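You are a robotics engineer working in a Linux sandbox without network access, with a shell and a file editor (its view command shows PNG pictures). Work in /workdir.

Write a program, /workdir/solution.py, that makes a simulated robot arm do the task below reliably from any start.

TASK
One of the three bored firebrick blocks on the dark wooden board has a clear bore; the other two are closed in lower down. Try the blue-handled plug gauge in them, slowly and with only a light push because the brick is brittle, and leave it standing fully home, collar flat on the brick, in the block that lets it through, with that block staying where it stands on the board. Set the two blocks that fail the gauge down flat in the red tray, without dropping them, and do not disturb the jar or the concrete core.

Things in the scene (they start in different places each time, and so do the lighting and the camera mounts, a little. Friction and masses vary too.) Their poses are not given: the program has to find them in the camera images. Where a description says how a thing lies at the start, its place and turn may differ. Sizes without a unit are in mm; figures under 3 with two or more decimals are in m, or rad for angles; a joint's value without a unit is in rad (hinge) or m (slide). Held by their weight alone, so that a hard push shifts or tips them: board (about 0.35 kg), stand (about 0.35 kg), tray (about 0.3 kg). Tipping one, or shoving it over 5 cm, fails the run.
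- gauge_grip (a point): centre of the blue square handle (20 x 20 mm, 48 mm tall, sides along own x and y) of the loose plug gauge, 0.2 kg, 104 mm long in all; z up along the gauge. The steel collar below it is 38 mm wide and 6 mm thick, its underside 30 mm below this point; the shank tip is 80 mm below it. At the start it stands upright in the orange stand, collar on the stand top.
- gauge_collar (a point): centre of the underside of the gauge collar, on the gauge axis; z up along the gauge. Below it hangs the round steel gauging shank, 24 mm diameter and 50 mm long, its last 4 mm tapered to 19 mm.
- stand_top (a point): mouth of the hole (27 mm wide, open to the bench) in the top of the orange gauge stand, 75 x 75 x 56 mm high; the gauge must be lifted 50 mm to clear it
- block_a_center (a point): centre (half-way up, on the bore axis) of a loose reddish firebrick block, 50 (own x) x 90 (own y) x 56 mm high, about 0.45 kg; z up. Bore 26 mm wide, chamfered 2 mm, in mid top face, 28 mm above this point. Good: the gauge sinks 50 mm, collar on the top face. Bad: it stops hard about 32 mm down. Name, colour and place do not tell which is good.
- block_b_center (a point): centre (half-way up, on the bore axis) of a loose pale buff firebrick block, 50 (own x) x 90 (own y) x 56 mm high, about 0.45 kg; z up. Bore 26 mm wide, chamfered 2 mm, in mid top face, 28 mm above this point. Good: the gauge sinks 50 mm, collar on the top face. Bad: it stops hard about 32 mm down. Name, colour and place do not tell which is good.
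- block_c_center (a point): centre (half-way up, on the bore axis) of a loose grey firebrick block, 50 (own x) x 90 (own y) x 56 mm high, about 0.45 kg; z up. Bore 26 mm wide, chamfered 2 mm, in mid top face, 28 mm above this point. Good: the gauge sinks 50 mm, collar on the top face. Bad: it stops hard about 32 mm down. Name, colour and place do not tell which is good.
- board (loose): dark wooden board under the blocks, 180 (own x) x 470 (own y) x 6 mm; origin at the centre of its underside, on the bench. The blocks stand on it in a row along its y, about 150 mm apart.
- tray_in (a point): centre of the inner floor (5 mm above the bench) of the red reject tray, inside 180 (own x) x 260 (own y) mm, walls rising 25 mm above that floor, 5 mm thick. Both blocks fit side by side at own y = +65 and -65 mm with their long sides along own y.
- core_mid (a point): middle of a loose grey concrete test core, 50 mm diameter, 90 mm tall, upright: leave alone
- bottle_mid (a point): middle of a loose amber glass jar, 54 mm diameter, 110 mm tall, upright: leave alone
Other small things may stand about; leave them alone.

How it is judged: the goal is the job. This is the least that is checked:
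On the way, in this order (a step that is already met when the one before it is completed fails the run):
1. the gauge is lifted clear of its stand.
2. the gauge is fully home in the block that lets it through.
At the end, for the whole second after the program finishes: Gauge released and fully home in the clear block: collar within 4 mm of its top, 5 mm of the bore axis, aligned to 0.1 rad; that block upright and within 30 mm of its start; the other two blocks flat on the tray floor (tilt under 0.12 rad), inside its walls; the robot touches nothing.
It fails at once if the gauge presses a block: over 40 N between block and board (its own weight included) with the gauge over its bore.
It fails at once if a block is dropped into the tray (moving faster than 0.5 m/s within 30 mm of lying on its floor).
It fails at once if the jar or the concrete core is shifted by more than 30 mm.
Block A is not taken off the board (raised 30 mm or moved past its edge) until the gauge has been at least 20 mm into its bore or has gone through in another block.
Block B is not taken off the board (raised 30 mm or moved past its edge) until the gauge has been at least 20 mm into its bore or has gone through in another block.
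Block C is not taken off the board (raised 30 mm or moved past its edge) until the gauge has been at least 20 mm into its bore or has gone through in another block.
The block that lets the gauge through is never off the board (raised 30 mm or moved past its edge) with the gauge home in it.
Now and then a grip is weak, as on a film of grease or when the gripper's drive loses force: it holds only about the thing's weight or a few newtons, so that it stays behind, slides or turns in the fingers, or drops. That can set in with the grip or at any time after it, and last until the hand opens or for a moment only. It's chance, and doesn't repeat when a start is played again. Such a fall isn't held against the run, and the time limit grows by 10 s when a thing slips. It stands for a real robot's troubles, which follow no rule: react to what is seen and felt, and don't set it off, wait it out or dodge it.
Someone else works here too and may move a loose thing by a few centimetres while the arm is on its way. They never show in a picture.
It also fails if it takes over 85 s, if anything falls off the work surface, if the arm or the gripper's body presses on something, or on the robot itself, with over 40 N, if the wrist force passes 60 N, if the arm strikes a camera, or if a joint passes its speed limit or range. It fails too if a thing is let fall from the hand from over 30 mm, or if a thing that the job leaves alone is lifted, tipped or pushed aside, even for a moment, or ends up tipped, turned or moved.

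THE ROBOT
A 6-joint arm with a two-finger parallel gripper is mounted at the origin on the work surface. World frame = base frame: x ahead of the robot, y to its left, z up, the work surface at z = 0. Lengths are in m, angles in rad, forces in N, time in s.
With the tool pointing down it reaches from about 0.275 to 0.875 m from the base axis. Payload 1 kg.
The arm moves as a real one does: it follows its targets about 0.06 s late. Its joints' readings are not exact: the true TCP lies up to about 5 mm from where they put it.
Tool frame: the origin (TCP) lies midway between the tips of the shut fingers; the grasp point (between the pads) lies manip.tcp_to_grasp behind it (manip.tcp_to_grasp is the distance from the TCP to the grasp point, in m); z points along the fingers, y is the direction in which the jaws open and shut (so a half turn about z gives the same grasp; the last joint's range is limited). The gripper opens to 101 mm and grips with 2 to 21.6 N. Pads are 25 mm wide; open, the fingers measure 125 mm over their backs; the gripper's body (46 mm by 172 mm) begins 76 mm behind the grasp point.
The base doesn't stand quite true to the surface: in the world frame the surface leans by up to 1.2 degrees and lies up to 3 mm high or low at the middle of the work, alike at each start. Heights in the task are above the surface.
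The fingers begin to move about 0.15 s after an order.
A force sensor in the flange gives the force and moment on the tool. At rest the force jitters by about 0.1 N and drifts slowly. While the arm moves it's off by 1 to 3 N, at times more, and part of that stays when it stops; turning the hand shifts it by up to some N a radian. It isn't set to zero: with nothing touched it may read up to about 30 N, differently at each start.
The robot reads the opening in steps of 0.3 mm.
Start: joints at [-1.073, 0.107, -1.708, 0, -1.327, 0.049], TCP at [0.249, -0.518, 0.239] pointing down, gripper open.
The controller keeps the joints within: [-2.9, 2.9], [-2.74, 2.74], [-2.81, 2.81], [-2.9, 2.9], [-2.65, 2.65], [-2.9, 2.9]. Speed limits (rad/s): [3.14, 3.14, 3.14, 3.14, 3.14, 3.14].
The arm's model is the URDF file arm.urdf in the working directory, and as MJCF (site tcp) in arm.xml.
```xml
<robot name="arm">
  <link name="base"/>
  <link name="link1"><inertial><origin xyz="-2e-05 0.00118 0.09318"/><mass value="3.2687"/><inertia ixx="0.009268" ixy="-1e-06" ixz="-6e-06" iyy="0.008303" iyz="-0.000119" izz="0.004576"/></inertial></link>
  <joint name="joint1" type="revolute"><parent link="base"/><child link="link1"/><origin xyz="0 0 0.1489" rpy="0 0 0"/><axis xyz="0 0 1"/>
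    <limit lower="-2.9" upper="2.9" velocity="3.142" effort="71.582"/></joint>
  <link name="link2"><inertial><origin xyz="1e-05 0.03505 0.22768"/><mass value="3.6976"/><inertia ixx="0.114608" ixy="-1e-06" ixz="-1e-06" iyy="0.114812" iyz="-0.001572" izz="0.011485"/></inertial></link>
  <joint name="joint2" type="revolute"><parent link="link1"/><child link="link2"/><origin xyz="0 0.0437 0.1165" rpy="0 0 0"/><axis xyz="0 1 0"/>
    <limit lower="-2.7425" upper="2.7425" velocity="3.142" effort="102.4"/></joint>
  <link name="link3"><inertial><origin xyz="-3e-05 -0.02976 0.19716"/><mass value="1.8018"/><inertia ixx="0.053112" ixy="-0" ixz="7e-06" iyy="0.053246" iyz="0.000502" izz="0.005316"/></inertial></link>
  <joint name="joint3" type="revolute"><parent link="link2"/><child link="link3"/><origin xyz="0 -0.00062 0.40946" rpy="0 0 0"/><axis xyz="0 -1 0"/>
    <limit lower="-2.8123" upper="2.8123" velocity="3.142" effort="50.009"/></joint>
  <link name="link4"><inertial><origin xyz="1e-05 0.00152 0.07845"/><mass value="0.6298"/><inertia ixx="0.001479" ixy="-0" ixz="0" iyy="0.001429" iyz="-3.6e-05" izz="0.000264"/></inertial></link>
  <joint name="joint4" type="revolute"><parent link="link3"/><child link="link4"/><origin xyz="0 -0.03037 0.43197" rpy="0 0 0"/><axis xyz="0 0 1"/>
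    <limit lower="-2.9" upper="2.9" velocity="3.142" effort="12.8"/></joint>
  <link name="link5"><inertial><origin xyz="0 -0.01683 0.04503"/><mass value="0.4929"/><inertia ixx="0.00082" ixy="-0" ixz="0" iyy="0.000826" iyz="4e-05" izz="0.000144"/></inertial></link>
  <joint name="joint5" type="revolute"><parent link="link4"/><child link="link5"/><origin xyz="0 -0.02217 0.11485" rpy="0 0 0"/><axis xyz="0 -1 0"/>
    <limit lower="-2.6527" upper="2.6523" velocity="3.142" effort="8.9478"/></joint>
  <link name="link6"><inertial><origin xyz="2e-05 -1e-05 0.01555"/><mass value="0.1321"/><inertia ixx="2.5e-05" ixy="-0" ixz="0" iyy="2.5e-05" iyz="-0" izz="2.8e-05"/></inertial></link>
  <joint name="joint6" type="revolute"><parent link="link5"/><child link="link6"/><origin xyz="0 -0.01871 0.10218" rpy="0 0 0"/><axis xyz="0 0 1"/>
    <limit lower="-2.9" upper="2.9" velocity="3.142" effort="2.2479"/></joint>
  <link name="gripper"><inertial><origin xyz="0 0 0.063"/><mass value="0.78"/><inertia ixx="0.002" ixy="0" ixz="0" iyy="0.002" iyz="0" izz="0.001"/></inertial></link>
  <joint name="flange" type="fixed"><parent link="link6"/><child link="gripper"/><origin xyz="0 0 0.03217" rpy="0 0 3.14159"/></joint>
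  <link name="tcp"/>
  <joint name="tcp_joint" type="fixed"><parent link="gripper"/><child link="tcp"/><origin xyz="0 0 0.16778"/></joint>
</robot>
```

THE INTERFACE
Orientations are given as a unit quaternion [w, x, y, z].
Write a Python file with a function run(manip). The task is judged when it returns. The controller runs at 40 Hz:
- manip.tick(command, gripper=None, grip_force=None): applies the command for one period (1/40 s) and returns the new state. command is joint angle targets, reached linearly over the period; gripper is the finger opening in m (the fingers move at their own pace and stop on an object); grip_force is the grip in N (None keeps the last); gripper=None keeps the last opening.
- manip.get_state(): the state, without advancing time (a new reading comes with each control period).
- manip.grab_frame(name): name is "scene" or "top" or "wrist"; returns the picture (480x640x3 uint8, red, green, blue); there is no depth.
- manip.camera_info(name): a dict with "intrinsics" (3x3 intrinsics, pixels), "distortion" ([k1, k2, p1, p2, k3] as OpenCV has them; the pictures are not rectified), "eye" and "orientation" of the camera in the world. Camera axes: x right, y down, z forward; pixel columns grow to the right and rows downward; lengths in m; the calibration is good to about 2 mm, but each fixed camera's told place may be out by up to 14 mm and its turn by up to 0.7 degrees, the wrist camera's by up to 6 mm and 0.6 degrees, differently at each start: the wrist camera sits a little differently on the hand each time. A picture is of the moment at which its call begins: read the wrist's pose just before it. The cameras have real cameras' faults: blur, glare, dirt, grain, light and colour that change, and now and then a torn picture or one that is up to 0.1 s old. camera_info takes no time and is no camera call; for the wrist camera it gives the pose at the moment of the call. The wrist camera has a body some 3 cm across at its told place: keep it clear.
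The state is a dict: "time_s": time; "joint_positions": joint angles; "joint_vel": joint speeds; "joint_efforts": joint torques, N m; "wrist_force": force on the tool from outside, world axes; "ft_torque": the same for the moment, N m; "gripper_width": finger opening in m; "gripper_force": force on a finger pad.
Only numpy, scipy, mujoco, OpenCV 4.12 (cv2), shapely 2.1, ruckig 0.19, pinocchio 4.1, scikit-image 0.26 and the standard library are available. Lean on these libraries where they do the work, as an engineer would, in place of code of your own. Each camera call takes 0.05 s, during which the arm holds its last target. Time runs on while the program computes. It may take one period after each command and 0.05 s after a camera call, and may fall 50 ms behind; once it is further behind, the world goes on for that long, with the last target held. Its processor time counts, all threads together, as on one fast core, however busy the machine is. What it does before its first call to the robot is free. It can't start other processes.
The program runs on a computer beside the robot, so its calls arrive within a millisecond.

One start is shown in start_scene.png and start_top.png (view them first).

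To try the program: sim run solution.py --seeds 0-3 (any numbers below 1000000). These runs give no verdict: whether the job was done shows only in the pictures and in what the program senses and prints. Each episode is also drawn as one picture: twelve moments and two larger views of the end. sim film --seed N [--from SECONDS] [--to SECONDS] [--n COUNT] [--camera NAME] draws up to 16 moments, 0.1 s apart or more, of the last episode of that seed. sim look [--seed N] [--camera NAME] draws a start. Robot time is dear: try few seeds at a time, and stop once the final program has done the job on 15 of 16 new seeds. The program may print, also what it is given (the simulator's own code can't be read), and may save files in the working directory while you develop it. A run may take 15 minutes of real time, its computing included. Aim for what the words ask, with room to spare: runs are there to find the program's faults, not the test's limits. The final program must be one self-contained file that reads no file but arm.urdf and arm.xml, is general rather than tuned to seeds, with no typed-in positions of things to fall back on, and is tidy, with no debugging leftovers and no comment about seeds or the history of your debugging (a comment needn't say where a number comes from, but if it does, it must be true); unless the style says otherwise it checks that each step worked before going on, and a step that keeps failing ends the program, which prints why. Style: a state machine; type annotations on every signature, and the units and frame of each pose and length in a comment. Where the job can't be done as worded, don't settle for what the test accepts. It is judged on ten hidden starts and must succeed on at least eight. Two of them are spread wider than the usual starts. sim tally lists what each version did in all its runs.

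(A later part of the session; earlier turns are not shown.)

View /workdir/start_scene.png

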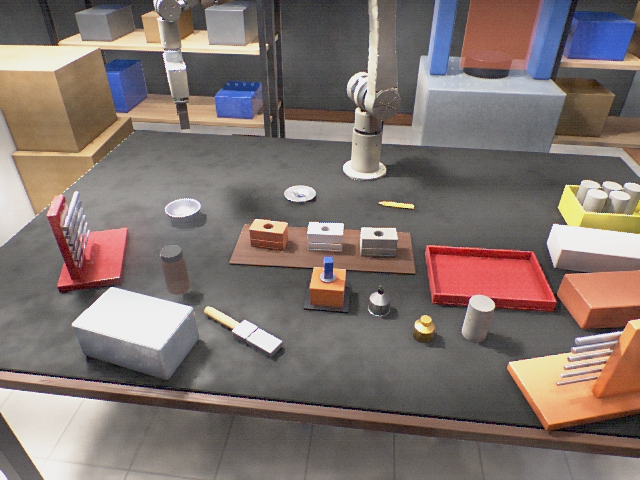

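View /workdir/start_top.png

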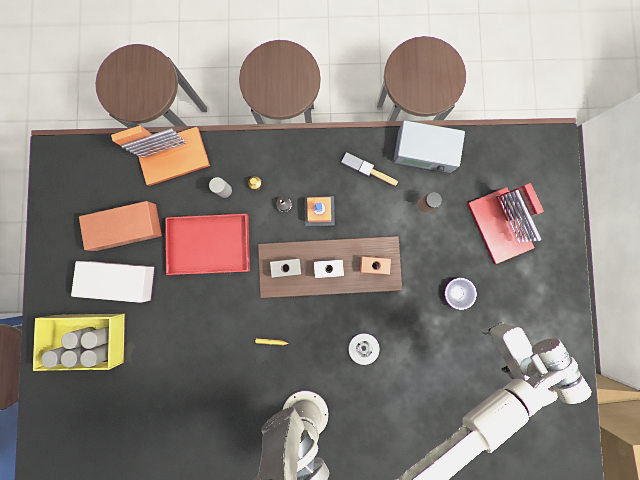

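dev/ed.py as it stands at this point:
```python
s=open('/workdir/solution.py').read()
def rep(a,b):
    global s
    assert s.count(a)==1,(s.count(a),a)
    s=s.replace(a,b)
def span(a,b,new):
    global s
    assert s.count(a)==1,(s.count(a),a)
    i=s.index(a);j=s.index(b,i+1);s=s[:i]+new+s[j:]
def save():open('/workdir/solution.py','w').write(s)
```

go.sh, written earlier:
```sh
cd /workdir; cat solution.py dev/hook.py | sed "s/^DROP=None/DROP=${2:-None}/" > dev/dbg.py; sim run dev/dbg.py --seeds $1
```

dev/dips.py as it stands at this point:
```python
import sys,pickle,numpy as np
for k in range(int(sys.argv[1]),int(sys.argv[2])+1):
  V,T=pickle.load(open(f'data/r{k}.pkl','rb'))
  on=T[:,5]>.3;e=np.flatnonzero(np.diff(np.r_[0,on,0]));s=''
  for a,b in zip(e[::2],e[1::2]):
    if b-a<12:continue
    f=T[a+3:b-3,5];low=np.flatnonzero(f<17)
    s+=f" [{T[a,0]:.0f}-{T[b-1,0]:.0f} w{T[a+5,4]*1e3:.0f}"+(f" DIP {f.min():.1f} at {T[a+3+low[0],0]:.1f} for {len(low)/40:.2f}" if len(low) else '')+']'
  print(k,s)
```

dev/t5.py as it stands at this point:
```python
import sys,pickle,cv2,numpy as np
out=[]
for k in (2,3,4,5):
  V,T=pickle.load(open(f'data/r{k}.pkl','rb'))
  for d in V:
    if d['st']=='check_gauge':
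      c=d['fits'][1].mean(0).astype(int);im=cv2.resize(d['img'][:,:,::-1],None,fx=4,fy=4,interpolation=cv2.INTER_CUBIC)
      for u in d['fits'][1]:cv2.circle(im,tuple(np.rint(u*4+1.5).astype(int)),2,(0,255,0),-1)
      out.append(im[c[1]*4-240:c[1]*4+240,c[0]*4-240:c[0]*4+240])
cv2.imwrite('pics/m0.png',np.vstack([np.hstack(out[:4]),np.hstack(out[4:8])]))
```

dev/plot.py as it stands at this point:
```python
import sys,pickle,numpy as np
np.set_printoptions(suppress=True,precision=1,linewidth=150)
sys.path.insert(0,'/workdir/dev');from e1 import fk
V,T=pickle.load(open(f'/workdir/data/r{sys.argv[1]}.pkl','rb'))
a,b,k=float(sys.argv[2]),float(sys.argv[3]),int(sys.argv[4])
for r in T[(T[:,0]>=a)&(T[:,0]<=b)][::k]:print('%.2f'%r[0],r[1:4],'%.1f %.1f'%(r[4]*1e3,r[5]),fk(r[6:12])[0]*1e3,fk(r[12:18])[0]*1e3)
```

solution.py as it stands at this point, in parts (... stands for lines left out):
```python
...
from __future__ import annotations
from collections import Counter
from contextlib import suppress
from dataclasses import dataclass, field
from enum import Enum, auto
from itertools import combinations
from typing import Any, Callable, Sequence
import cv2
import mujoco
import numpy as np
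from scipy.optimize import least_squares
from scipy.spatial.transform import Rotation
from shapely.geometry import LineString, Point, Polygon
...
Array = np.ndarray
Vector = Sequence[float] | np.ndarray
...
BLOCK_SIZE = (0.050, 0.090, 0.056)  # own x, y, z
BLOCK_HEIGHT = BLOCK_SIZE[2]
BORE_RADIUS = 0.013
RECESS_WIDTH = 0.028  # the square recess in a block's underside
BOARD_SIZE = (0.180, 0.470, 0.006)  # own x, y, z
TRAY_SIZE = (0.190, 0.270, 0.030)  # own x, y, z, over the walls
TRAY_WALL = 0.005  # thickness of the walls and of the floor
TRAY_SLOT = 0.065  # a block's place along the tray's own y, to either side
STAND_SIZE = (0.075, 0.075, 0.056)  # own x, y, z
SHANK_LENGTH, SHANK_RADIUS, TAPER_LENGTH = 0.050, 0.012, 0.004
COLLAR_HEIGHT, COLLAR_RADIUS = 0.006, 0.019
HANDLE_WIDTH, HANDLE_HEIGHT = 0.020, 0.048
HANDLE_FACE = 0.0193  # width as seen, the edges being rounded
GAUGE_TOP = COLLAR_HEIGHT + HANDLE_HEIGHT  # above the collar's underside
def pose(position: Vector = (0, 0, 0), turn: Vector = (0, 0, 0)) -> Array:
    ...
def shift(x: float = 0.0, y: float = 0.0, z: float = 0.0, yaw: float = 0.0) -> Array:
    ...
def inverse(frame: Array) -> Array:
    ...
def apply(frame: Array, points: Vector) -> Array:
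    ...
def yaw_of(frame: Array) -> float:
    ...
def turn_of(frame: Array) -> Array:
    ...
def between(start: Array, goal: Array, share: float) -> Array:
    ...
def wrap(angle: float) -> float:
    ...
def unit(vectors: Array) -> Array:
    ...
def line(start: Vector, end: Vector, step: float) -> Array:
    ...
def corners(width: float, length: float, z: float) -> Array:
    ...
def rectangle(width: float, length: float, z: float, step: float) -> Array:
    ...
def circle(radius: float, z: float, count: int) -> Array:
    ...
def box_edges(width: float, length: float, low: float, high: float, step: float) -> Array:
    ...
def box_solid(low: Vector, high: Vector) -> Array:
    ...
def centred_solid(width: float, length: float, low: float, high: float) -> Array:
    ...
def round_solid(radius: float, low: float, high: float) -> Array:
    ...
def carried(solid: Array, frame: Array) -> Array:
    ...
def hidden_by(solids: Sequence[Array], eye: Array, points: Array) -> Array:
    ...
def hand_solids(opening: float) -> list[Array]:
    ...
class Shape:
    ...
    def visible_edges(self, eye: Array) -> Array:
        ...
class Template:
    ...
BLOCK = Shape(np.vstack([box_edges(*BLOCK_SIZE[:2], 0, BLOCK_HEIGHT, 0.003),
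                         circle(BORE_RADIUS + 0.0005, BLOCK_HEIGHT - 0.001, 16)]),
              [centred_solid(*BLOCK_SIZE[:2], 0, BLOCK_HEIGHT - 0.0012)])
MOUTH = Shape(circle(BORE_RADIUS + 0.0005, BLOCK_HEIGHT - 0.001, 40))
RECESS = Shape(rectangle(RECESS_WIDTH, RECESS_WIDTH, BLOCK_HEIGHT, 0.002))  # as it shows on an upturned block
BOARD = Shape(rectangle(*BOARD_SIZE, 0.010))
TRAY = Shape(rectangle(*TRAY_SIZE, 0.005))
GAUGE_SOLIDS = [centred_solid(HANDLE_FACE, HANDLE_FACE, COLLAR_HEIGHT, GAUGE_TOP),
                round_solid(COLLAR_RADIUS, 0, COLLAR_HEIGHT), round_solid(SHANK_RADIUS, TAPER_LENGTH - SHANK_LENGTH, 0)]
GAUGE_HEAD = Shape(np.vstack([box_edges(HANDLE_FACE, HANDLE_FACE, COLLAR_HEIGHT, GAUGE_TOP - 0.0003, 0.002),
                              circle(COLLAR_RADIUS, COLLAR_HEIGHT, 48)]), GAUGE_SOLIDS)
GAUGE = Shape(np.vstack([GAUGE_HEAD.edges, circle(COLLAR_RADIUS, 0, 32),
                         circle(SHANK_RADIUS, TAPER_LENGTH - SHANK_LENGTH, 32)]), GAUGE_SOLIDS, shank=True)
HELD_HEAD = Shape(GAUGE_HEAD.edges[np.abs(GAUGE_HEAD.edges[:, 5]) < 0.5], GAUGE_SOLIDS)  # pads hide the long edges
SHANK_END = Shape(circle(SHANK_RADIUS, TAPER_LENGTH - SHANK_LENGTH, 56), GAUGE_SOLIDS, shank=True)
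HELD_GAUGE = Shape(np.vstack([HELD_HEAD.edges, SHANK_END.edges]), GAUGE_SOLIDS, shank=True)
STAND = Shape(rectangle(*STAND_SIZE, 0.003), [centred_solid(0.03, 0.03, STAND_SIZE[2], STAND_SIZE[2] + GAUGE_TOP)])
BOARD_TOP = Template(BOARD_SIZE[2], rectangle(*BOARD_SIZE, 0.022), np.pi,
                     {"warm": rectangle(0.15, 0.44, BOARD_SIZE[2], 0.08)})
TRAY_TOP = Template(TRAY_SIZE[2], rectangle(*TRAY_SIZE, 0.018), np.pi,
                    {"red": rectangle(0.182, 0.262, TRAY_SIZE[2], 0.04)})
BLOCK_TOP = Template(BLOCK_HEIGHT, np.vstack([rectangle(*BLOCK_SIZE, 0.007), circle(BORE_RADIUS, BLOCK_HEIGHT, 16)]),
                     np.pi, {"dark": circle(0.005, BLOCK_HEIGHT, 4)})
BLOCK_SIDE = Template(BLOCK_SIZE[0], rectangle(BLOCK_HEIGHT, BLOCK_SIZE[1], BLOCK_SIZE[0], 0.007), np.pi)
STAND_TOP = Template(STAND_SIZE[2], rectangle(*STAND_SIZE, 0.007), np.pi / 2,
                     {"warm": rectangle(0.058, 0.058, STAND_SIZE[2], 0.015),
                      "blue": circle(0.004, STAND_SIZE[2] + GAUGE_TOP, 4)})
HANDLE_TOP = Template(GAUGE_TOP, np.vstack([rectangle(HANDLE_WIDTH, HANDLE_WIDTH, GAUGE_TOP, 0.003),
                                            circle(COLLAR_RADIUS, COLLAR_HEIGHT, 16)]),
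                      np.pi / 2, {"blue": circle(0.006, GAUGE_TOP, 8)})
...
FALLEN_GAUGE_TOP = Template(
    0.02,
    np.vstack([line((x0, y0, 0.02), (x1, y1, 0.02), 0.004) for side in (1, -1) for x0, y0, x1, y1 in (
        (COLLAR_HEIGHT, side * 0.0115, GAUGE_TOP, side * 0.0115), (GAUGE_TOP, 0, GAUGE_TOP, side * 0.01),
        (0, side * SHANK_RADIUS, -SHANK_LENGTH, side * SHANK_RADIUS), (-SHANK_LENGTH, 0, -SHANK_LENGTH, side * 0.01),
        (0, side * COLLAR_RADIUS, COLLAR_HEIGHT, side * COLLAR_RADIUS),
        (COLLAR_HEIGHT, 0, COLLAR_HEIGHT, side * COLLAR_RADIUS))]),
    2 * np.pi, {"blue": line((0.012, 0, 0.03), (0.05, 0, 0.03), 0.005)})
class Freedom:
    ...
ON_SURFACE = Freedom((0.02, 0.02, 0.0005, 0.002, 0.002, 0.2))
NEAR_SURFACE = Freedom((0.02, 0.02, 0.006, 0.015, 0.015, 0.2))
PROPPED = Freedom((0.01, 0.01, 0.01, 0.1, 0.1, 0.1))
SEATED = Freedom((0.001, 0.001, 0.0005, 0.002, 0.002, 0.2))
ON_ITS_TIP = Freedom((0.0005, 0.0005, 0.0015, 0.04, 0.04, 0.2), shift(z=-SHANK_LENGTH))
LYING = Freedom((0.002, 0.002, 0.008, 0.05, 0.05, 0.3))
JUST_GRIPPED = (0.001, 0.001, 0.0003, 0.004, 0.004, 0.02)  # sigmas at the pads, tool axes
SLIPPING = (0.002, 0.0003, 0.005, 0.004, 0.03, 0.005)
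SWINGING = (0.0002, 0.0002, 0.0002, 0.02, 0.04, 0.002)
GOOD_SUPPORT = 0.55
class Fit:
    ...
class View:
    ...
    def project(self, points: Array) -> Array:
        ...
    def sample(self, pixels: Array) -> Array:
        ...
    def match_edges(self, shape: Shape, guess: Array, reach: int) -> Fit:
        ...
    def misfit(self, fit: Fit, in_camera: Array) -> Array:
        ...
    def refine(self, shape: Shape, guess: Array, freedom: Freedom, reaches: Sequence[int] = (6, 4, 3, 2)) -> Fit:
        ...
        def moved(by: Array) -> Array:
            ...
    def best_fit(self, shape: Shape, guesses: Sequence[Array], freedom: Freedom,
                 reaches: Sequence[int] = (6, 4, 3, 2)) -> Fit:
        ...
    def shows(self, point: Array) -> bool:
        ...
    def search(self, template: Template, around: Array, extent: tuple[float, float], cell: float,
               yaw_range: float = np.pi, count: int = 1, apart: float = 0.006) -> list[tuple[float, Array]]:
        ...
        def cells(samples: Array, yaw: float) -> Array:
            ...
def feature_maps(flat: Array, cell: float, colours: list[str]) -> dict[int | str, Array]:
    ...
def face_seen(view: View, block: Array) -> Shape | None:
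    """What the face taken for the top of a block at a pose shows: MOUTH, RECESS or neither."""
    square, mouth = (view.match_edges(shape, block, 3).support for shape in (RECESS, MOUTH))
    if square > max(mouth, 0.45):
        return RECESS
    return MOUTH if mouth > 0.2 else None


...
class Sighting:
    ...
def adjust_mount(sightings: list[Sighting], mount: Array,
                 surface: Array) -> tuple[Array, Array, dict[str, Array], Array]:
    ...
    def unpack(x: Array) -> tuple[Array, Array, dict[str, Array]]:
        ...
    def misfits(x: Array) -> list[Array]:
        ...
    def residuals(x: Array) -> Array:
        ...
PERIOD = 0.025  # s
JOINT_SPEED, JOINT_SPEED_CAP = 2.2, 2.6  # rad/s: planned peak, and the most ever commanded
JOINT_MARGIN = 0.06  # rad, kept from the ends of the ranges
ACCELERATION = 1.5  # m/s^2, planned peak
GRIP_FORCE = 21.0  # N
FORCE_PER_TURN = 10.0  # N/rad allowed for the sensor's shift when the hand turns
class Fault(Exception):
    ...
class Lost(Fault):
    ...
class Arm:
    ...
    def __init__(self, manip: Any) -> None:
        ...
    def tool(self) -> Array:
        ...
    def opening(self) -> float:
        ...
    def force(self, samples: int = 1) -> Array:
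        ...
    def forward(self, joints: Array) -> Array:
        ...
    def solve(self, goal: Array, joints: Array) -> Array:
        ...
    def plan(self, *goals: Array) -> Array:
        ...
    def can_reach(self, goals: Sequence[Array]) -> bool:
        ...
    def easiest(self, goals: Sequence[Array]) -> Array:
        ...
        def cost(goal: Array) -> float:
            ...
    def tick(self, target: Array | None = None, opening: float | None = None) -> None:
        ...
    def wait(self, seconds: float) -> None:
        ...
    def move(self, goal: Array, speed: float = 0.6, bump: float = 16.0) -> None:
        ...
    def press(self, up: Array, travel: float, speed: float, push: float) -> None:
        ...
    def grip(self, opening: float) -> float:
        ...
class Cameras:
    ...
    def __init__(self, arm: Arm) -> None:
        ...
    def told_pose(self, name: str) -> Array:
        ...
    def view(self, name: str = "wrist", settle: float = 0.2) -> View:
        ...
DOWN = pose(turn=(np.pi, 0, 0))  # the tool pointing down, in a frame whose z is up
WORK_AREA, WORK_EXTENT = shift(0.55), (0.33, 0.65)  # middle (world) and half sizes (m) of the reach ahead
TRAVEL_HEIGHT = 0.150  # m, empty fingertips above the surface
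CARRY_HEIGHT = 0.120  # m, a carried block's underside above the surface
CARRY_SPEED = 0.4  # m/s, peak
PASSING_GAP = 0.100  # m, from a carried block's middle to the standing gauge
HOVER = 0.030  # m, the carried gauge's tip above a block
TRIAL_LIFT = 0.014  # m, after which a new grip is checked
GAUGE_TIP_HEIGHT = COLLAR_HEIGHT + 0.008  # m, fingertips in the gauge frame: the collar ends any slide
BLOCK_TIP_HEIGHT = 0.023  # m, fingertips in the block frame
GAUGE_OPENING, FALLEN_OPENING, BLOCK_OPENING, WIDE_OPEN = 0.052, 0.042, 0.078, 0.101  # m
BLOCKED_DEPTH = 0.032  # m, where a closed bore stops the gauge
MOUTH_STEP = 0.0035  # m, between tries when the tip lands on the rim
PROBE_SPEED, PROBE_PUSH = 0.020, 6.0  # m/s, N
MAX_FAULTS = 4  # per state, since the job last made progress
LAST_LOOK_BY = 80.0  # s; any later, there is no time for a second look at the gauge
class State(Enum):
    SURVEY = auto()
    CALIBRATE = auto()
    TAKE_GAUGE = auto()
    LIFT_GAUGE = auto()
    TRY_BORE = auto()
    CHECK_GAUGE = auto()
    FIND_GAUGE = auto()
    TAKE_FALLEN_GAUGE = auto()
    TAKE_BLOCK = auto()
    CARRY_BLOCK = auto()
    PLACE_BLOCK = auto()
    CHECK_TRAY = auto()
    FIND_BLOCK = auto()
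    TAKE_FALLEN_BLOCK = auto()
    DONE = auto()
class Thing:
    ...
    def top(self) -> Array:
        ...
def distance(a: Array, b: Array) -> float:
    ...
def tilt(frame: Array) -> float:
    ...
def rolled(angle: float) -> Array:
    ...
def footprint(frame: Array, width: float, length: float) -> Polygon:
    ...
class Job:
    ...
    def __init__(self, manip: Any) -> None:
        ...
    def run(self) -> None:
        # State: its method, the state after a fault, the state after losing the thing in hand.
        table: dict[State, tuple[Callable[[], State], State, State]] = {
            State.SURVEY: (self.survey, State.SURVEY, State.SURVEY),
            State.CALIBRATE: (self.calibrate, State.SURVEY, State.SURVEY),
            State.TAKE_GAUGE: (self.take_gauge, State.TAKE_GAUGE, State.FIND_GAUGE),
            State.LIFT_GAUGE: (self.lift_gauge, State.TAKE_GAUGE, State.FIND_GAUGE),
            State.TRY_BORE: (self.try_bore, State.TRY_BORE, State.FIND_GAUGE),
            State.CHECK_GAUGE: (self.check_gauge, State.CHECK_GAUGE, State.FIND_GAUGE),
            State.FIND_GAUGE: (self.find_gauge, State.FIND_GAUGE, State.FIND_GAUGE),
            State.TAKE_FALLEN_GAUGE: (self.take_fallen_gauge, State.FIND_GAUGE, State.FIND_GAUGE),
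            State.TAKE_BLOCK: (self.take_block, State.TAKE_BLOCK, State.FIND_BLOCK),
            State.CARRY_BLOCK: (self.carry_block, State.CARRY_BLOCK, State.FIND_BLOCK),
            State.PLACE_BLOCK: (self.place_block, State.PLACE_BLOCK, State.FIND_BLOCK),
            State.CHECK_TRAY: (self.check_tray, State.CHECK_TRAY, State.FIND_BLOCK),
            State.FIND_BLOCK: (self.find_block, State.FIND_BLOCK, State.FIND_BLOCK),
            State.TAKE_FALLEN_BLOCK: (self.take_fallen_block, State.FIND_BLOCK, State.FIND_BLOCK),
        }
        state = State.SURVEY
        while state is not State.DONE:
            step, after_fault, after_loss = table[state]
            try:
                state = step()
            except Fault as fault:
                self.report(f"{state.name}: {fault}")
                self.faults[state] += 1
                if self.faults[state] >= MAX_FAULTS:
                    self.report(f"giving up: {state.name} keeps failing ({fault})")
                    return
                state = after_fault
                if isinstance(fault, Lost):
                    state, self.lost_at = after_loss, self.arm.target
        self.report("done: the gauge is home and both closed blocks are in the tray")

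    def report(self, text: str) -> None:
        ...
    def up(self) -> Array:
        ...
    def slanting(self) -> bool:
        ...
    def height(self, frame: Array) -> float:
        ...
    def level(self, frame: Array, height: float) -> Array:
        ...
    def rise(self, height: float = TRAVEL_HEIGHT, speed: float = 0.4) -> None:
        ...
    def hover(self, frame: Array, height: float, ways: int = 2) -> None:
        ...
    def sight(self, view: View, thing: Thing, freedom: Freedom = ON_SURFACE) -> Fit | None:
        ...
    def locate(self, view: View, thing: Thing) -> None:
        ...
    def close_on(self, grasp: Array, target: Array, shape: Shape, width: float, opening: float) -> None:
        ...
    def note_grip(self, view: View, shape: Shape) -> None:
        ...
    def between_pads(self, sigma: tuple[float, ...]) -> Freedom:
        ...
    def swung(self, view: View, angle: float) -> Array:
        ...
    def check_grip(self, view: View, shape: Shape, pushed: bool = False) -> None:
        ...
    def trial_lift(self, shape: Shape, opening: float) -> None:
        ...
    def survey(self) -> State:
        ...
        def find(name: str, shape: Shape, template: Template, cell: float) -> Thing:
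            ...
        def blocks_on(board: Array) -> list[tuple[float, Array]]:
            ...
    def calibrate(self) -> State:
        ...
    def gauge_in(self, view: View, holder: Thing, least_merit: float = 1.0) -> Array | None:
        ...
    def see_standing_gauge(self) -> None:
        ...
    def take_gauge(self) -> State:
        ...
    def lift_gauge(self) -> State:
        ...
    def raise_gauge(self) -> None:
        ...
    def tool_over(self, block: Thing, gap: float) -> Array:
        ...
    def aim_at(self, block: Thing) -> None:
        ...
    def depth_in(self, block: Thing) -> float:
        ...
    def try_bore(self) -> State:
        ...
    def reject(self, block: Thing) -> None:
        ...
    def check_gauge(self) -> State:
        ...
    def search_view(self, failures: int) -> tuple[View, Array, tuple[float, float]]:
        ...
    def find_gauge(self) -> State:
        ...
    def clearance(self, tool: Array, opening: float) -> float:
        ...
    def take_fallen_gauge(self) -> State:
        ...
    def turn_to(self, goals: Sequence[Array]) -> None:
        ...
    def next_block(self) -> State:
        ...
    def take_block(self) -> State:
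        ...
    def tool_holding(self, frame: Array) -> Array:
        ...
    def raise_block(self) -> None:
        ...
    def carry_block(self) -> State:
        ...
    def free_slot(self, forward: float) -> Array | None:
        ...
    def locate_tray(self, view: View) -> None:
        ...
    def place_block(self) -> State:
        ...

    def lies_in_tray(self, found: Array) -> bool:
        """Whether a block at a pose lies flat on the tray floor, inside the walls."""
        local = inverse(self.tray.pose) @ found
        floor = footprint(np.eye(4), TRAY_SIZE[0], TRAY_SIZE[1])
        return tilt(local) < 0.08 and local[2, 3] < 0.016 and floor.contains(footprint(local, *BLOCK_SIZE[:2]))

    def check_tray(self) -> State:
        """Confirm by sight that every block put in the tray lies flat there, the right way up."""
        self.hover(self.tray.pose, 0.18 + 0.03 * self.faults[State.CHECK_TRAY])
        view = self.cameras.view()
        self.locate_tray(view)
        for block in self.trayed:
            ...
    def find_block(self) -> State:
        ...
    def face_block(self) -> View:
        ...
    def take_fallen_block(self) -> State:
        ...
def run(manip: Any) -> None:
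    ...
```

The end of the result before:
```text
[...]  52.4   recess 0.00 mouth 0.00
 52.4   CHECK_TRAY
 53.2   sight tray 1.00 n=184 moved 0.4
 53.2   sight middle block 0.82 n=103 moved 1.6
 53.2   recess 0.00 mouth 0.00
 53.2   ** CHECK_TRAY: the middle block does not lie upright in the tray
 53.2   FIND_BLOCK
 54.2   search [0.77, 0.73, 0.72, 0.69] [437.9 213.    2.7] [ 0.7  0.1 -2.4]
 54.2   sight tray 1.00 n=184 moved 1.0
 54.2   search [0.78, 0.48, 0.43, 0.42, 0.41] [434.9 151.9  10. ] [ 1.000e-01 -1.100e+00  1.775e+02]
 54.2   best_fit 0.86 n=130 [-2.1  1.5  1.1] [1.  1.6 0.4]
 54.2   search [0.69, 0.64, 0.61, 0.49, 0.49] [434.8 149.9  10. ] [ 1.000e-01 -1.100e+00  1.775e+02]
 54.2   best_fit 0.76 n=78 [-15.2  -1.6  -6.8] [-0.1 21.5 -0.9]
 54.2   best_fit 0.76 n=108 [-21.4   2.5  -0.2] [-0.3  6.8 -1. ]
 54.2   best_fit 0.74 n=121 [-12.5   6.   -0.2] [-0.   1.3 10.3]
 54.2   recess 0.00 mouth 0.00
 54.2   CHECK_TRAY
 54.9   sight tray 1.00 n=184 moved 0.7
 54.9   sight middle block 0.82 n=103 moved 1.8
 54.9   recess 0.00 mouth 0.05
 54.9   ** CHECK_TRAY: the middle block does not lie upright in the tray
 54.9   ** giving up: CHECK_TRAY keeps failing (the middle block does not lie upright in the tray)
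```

```bash
cd /workdir && cat > dev/t11.py <<'E'
import sys,pickle,glob;sys.path.insert(0,'.')
from solution import *
tiles=[]
for k in range(26):
  try:V,T=pickle.load(open(f'data/r{k}.pkl','rb'))
  except Exception as e:continue
  for d in V:
    if d['st']!='check_tray' or d['tool'] is None:continue
    v=View(d['img'].astype(np.float32),d['K'],d['cam'],d['tool'],hand_solids(.078))
    a=shift(*d['tool'][:2,3],.005)
    for s,f in v.search(BLOCK_TOP,a,(.13,.13),.002,count=2,apart=.05):
      if s<.45:continue
      fit=v.refine(BLOCK,f,NEAR_SURFACE)
      if fit.support<.55:continue
      P=inverse(v.camera)@fit.pose
      c,r=(np.median(v.sample(v.project(apply(P,circle(R,BLOCK_HEIGHT,16)[:,:3]))[None])[0],axis=0) for R in (.006,.020))
      sq,mo=(v.match_edges(sh,fit.pose,3).support for sh in (RECESS,MOUTH))
      print(len(tiles),k,round(d['t'],1),f'{s:.2f} {fit.support:.2f} sq{sq:.2f} mo{mo:.2f}',c.round(),r.round(),round(c.sum()/r.sum(),2))
      px=v.project(apply(P,[[0,0,BLOCK_HEIGHT]]))[0]
      t=cv2.getRectSubPix(d['img'],(130,130),tuple(map(float,px)));cv2.putText(t,str(len(tiles)),(2,12),0,.45,(0,255,0));tiles.append(t)
while len(tiles)%12:tiles.append(tiles[0]*0)
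cv2.imwrite('pics/m0.png',np.vstack([np.hstack(tiles[i:i+12]) for i in range(0,len(tiles),12)])[...,::-1])
E
python3 dev/t11.py
```

View /workdir/pics/m0.png

```text
0 14 42.0 0.84 0.97 sq0.00 mo0.82 [65. 39. 34.] [255. 255. 254.] 0.18
1 14 56.1 0.82 0.95 sq0.02 mo0.70 [65. 37. 32.] [255. 255. 254.] 0.18
2 14 56.1 0.76 0.88 sq0.46 mo0.90 [120.  79.  62.] [253. 198. 149.] 0.43
3 15 49.9 0.83 0.98 sq0.32 mo0.85 [59. 45. 40.] [235. 234. 221.] 0.21
4 15 63.8 0.83 0.93 sq0.30 mo0.75 [47. 31. 29.] [239. 239. 225.] 0.15
5 15 63.8 0.80 0.92 sq0.45 mo0.90 [120.  63.  44.] [253. 209. 159.] 0.37
6 16 78.6 0.82 0.96 sq0.48 mo0.88 [87. 86. 78.] [231. 229. 218.] 0.37
7 16 91.0 0.83 0.94 sq0.04 mo0.57 [78. 53. 51.] [255. 255. 253.] 0.24
8 16 91.0 0.80 0.98 sq0.43 mo1.00 [77. 76. 67.] [227. 225. 212.] 0.33
9 18 57.0 0.81 0.90 sq0.00 mo0.47 [56. 29. 24.] [255. 255. 254.] 0.14
10 18 71.0 0.83 0.95 sq0.02 mo0.75 [54. 26. 21.] [255. 255. 254.] 0.13
11 18 71.0 0.75 0.87 sq0.38 mo0.90 [115.  80.  63.] [253. 197. 148.] 0.43
12 19 50.6 0.81 0.97 sq0.29 mo0.88 [83. 84. 74.] [237. 237. 223.] 0.35
13 19 50.6 0.45 0.63 sq0.06 mo0.24 [222.  98.  92.] [209.  91.  86.] 1.07
14 19 64.0 0.79 0.99 sq0.25 mo0.90 [87. 87. 78.] [242. 241. 229.] 0.35
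15 19 64.0 0.77 0.96 sq0.25 mo0.88 [81. 49. 43.] [254. 206. 158.] 0.28
16 20 29.2 0.77 0.99 sq0.21 mo0.95 [82. 41. 38.] [252. 252. 250.] 0.21
17 22 35.5 0.78 0.97 sq0.25 mo0.90 [110. 104. 101.] [242. 239. 225.] 0.45
18 22 49.4 0.72 0.87 sq0.36 mo0.93 [154. 107.  96.] [254. 218. 174.] 0.55
19 22 49.4 0.59 0.95 sq0.12 mo0.80 [217. 219. 216.] [254. 254. 252.] 0.86
20 23 46.3 0.82 0.98 sq0.34 mo0.88 [71. 54. 55.] [240. 228. 222.] 0.26
21 23 59.4 0.82 0.98 sq0.32 mo0.90 [79. 66. 68.] [237. 225. 218.] 0.31
22 23 59.4 0.63 0.96 sq0.21 mo0.80 [220. 210. 198.] [255. 254. 252.] 0.83
23 24 36.0 0.79 0.95 sq0.32 mo0.88 [59. 32. 34.] [235. 238. 242.] 0.18
24 24 50.2 0.79 0.96 sq0.25 mo0.88 [75. 34. 37.] [242. 244. 248.] 0.2
25 24 50.2 0.71 0.99 sq0.36 mo1.00 [204. 127. 109.] [254. 219. 187.] 0.67
26 25 48.9 0.78 0.88 sq0.04 mo0.17 [130.  78.  33.] [255. 255. 255.] 0.32
27 25 51.3 0.81 0.85 sq0.00 mo0.10 [138.  81.  33.] [255. 255. 255.] 0.33
28 25 53.2 0.79 0.83 sq0.00 mo0.05 [144.  88.  36.] [255. 255. 255.] 0.35
29 25 54.9 0.78 0.82 sq0.00 mo0.07 [143.  86.  33.] [255. 255. 255.] 0.34
```

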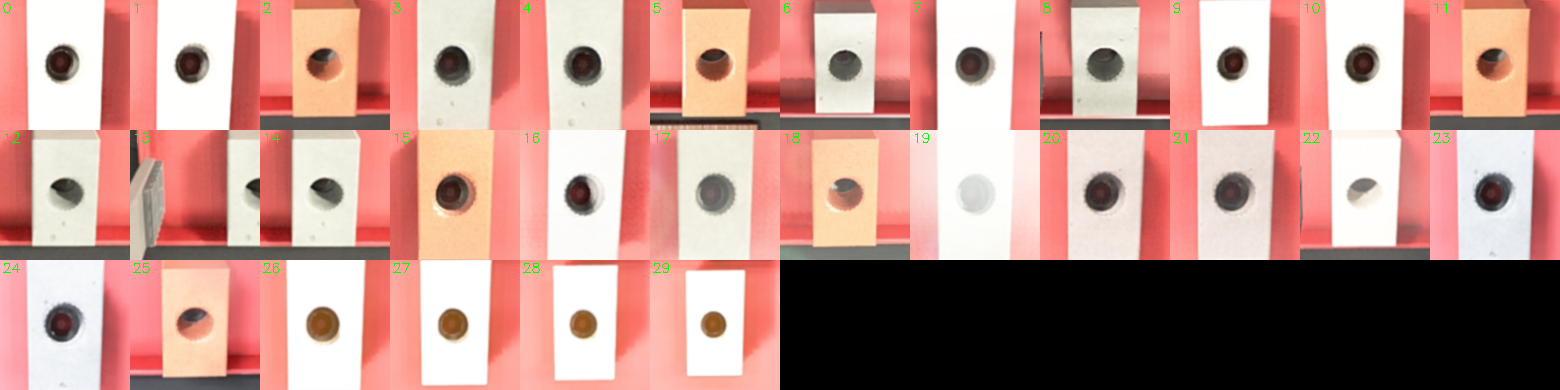

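```bash
cd /workdir && cat > /tmp/e.py <<'E'
import sys;sys.path.insert(0,'/workdir/dev'); from ed import *
rep('''    return MOUTH if mouth > 0.2 else None
''','''    # Bright light can wash out the rim, but the bore's middle stays darker than the face round it.
    rings = [apply(inverse(view.camera) @ block, circle(radius, BLOCK_HEIGHT, 16)[:, :3]) for radius in (0.006, 0.020)]
    middle, face = np.median(view.sample(np.array([view.project(ring) for ring in rings])).sum(axis=2), axis=1)
    return MOUTH if mouth > 0.2 or middle < 0.9 * face else None
''')
save()
E
python3 /tmp/e.py && sh dev/go.sh 304; grep -n "held\|\*\*\|ref \|press" data/r26.log
```

```text
seed 304: ran (60.81 s, 1.38 s of it while the program computed)
  peaks (forces smoothed over 0.04 s; joint_speed as a share of its limit): {'wrist_N': 8.38, 'joint_speed': 0.69}
  printed:
     15.1 s  the gauge stops 33 mm down in the middle block
     21.6 s  the gauge stops 33 mm down in the last block
     29.7 s  the gauge stops 51 mm down in the first block
     59.3 s  done: the gauge is home and both closed blocks are in the tray
    record 26
seed 304 drawn, picture: /workdir/pics/film_55_304.png
1 run
17:  8.0   ref 0.60 n=44 [ 0.1 -0.4  0. ] [-0.   0.   0.1]
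18:  8.0   ref 0.48 n=32 [ 0.6 -0.2 -0. ] [-0.   0.   0.2]
19:  8.0   ref 0.59 n=49 [-0.5 -0.3  0. ] [-0.  -0.  -0.1]
20:  8.0   ref 0.45 n=30 [-0.8 -0.2 -0. ] [-0.  -0.   0.1]
21:  8.0   ref 0.58 n=46 [ 0.6 -0.4  0. ] [-0.  -0.   0.3]
22:  8.0   ref 0.29 n=24 [ 0.3 -0.3 -0. ] [-0.  0.  0.]
23:  8.0   ref 0.39 n=32 [ 0.8 -0.3 -0. ] [-0. -0.  0.]
24:  8.0   ref 0.63 n=44 [ 0.  -1.8 -0. ] [-0.   0.   0.2]
25:  8.0   ref 0.47 n=34 [ 0.6 -1.4 -0.1] [0.  0.  0.2]
26:  8.0   ref 0.58 n=50 [-0.4 -1.7 -0. ] [-0. -0. -0.]
27:  8.0   ref 0.34 n=23 [-0.8  0.   0. ] [ 0. -0. -0.]
28:  8.0   ref 0.62 n=54 [ 0.3 -1.6 -0.1] [ 0.  -0.   0.5]
29:  8.0   ref 0.24 n=19 [-0.5  0.3  0. ] [ 0. -0. -0.]
30:  8.0   ref 0.23 n=25 [ 0.7 -0.2 -0. ] [-0.  0.  0.]
31:  8.0   ref 0.67 n=49 [ 0.1 -0.2 -0. ] [ 0.  0. -0.]
32:  8.0   ref 0.52 n=40 [ 0.6 -0.3  0. ] [ 0.   0.  -0.1]
33:  8.0   ref 0.53 n=56 [-0.6  0.5 -0. ] [ 0.   0.  -0.4]
34:  8.0   ref 0.53 n=40 [-0.8 -0.3  0. ] [ 0.  -0.  -0.2]
35:  8.0   ref 0.60 n=55 [ 0.4 -0.1 -0.1] [ 0.1 -0.   0.4]
36:  8.0   ref 0.47 n=34 [-0.8 -0.3  0. ] [ 0.  -0.  -0.1]
37:  8.0   ref 0.51 n=44 [ 0.6 -0.4  0. ] [-0.   0.  -0.2]
40:  8.8   held 0.68 n=55 [-0.1  1.4 -0.8] [ 0.5 -0.   0. ]
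43: 11.3   held 0.67 n=69 [-0.1  1.   1. ] [ 0.1  0.2 -0. ]
47: 14.9   press None h=78.7
48: 15.1   held 0.74 n=53 [-0.2  1.   0. ] [ 0.5 -0.  -0. ]
49: 15.1   ** the gauge stops 33 mm down in the middle block
51: 15.9   held 0.75 n=53 [-0.2  1.  -0. ] [ 0.4 -0.  -0. ]
53: 17.7   held 0.66 n=76 [-0.2  0.4 -0.4] [-0.5 -0.1 -0. ]
57: 21.4   press None h=79.1
58: 21.6   held 0.78 n=60 [-0.2 -1.1  1.5] [-0.8 -0.  -0. ]
59: 21.6   ** the gauge stops 33 mm down in the last block
61: 22.4   held 0.77 n=50 [-0.2  1.1  0. ] [ 0.7 -0.  -0. ]
63: 25.0   held 0.69 n=79 [-0.2  0.1  0.2] [-0.2 -0.1 -0. ]
67: 29.5   press None h=61.0
68: 29.7   held 0.64 n=48 [-0.2 -0.6 -0.1] [-1.6 -0.  -0. ]
70: 29.7   ** the gauge stops 51 mm down in the first block
79: 35.1   ref 0.90 n=97 [-0.8  0.4 -0.3] [ 0.1 -0.  -0.2]
80: 35.1   ref 0.61 n=82 [-0.7  0.2  0. ] [0.  0.  0.1]
81: 35.1   ref 0.91 n=98 [ 0.6  0.5 -0.3] [ 0.1 -0.  -0.2]
82: 35.1   ref 0.41 n=51 [-0.4  0.3  0. ] [ 0.1 -0.   0.2]
83: 35.1   ref 0.41 n=53 [0.1 0.3 0. ] [ 0.1 -0.   0.1]
84: 35.1   ref 0.32 n=40 [-0.3  0.3 -0. ] [ 0.1 -0.   0.1]
85: 35.1   ref 0.52 n=62 [0.5 0.3 0.1] [0.1 0.  0.3]
86: 35.1   ref 0.92 n=98 [-0.8 -1.  -0.3] [ 0.1 -0.  -0.2]
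87: 35.1   ref 0.56 n=80 [-0.6 -1.2  0. ] [0.1 0.  0. ]
88: 35.1   ref 0.91 n=97 [ 0.6 -1.  -0.3] [ 0.1 -0.  -0.1]
89: 35.1   ref 0.41 n=50 [-0.4 -1.1  0. ] [ 0.1 -0.   0.2]
90: 35.1   ref 0.37 n=58 [ 0.1 -1.  -0. ] [ 0.1 -0.  -0.3]
91: 35.1   ref 0.35 n=41 [-0.3 -1.1 -0. ] [0.1 0.  0.2]
92: 35.1   ref 0.55 n=64 [ 0.5 -1.1  0. ] [0.1 0.  0.3]
93: 35.1   ref 0.51 n=68 [-0.7 -0.8 -0.2] [-0.  -0.1  0. ]
94: 35.1   ref 0.50 n=74 [-0.6  1.  -0. ] [ 0.  -0.  -0.5]
95: 35.1   ref 0.53 n=72 [ 0.6 -0.4 -0.2] [ 0.  -0.  -0.2]
96: 35.1   ref 0.26 n=34 [-0.4  0.2  0. ] [-0.  -0.   0.6]
97: 35.1   ref 0.28 n=51 [-0.3 -0.9  0.1] [-0.  -0.   0.3]
98: 35.1   ref 0.28 n=34 [-0.2 -0.8 -0. ] [-0.  -0.   0.3]
99: 35.1   ref 0.37 n=52 [ 0.5 -0.9  0. ] [-0.1 -0.   0.7]
101: 36.0   held 0.91 n=100 [-0.2  0.1 -0.9] [ 0.  -0.   0.1]
104: 39.5   held 0.91 n=97 [-0.2  0.7 -1.1] [ 0.4 -0.  -0. ]
106: 42.1   press None h=3.4
113: 48.3   ref 0.78 n=97 [-0.8  0.2 -0.1] [ 0.1  0.  -0.1]
114: 48.3   ref 0.65 n=82 [-0.4  0.2 -0. ] [ 0.1 -0.  -0. ]
115: 48.3   ref 0.83 n=98 [ 0.5  0.3 -0.2] [ 0.1  0.  -0.2]
116: 48.3   ref 0.34 n=51 [-0.5  0.1  0. ] [ 0.  -0.   0.1]
117: 48.3   ref 0.55 n=78 [ 0.3  0.2 -0.1] [ 0.1 -0.  -0.2]
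118: 48.3   ref 0.35 n=52 [-0.2  0.1 -0. ] [0.  0.  0.4]
119: 48.3   ref 0.46 n=67 [0.4 0.1 0. ] [ 0.1  0.  -0.1]
120: 48.3   ref 0.62 n=87 [-0.7 -0.5 -0.2] [ 0.1 -0.  -0.4]
121: 48.3   ref 0.45 n=60 [-0.5 -0.5  0. ] [ 0. -0. -0.]
122: 48.3   ref 0.84 n=98 [ 0.5 -1.2 -0.2] [ 0.1  0.  -0.1]
123: 48.3   ref 0.35 n=52 [-0.4 -0.8  0. ] [ 0.1 -0.   0.8]
124: 48.3   ref 0.50 n=58 [ 0.2 -0.4  0.1] [-0.1  0.  -0.2]
125: 48.3   ref 0.28 n=37 [-0.2 -0.3  0. ] [-0.  -0.   0.1]
126: 48.3   ref 0.38 n=55 [ 0.5  0.1 -0. ] [-0.1 -0.  -0.3]
127: 48.3   ref 0.75 n=97 [-0.7  1.6 -0.1] [ 0.  -0.  -0.1]
128: 48.3   ref 0.53 n=81 [-0.5  0.8  0. ] [-0.1 -0.   0.2]
129: 48.3   ref 0.83 n=98 [ 0.5  1.7 -0.2] [ 0.1  0.  -0. ]
130: 48.3   ref 0.30 n=44 [-0.4  0.1  0. ] [-0.   0.   0.6]
131: 48.3   ref 0.49 n=64 [ 0.2  0.5 -0. ] [-0.  -0.   0.1]
132: 48.3   ref 0.33 n=42 [-0.1  0.5  0. ] [-0.   0.  -0.2]
133: 48.3   ref 0.49 n=59 [0.5 0.6 0. ] [-0.   0.   0.2]
135: 49.2   held 0.84 n=94 [-0.1 -0.6 -2.7] [-0.1 -0.  -0.2]
138: 53.1   held 0.86 n=97 [-0.1 -0.1 -3.1] [ 0.2 -0.1 -0.2]
140: 55.8   press None h=4.2
153: 59.3   ** done: the gauge is home and both closed blocks are in the tray
```

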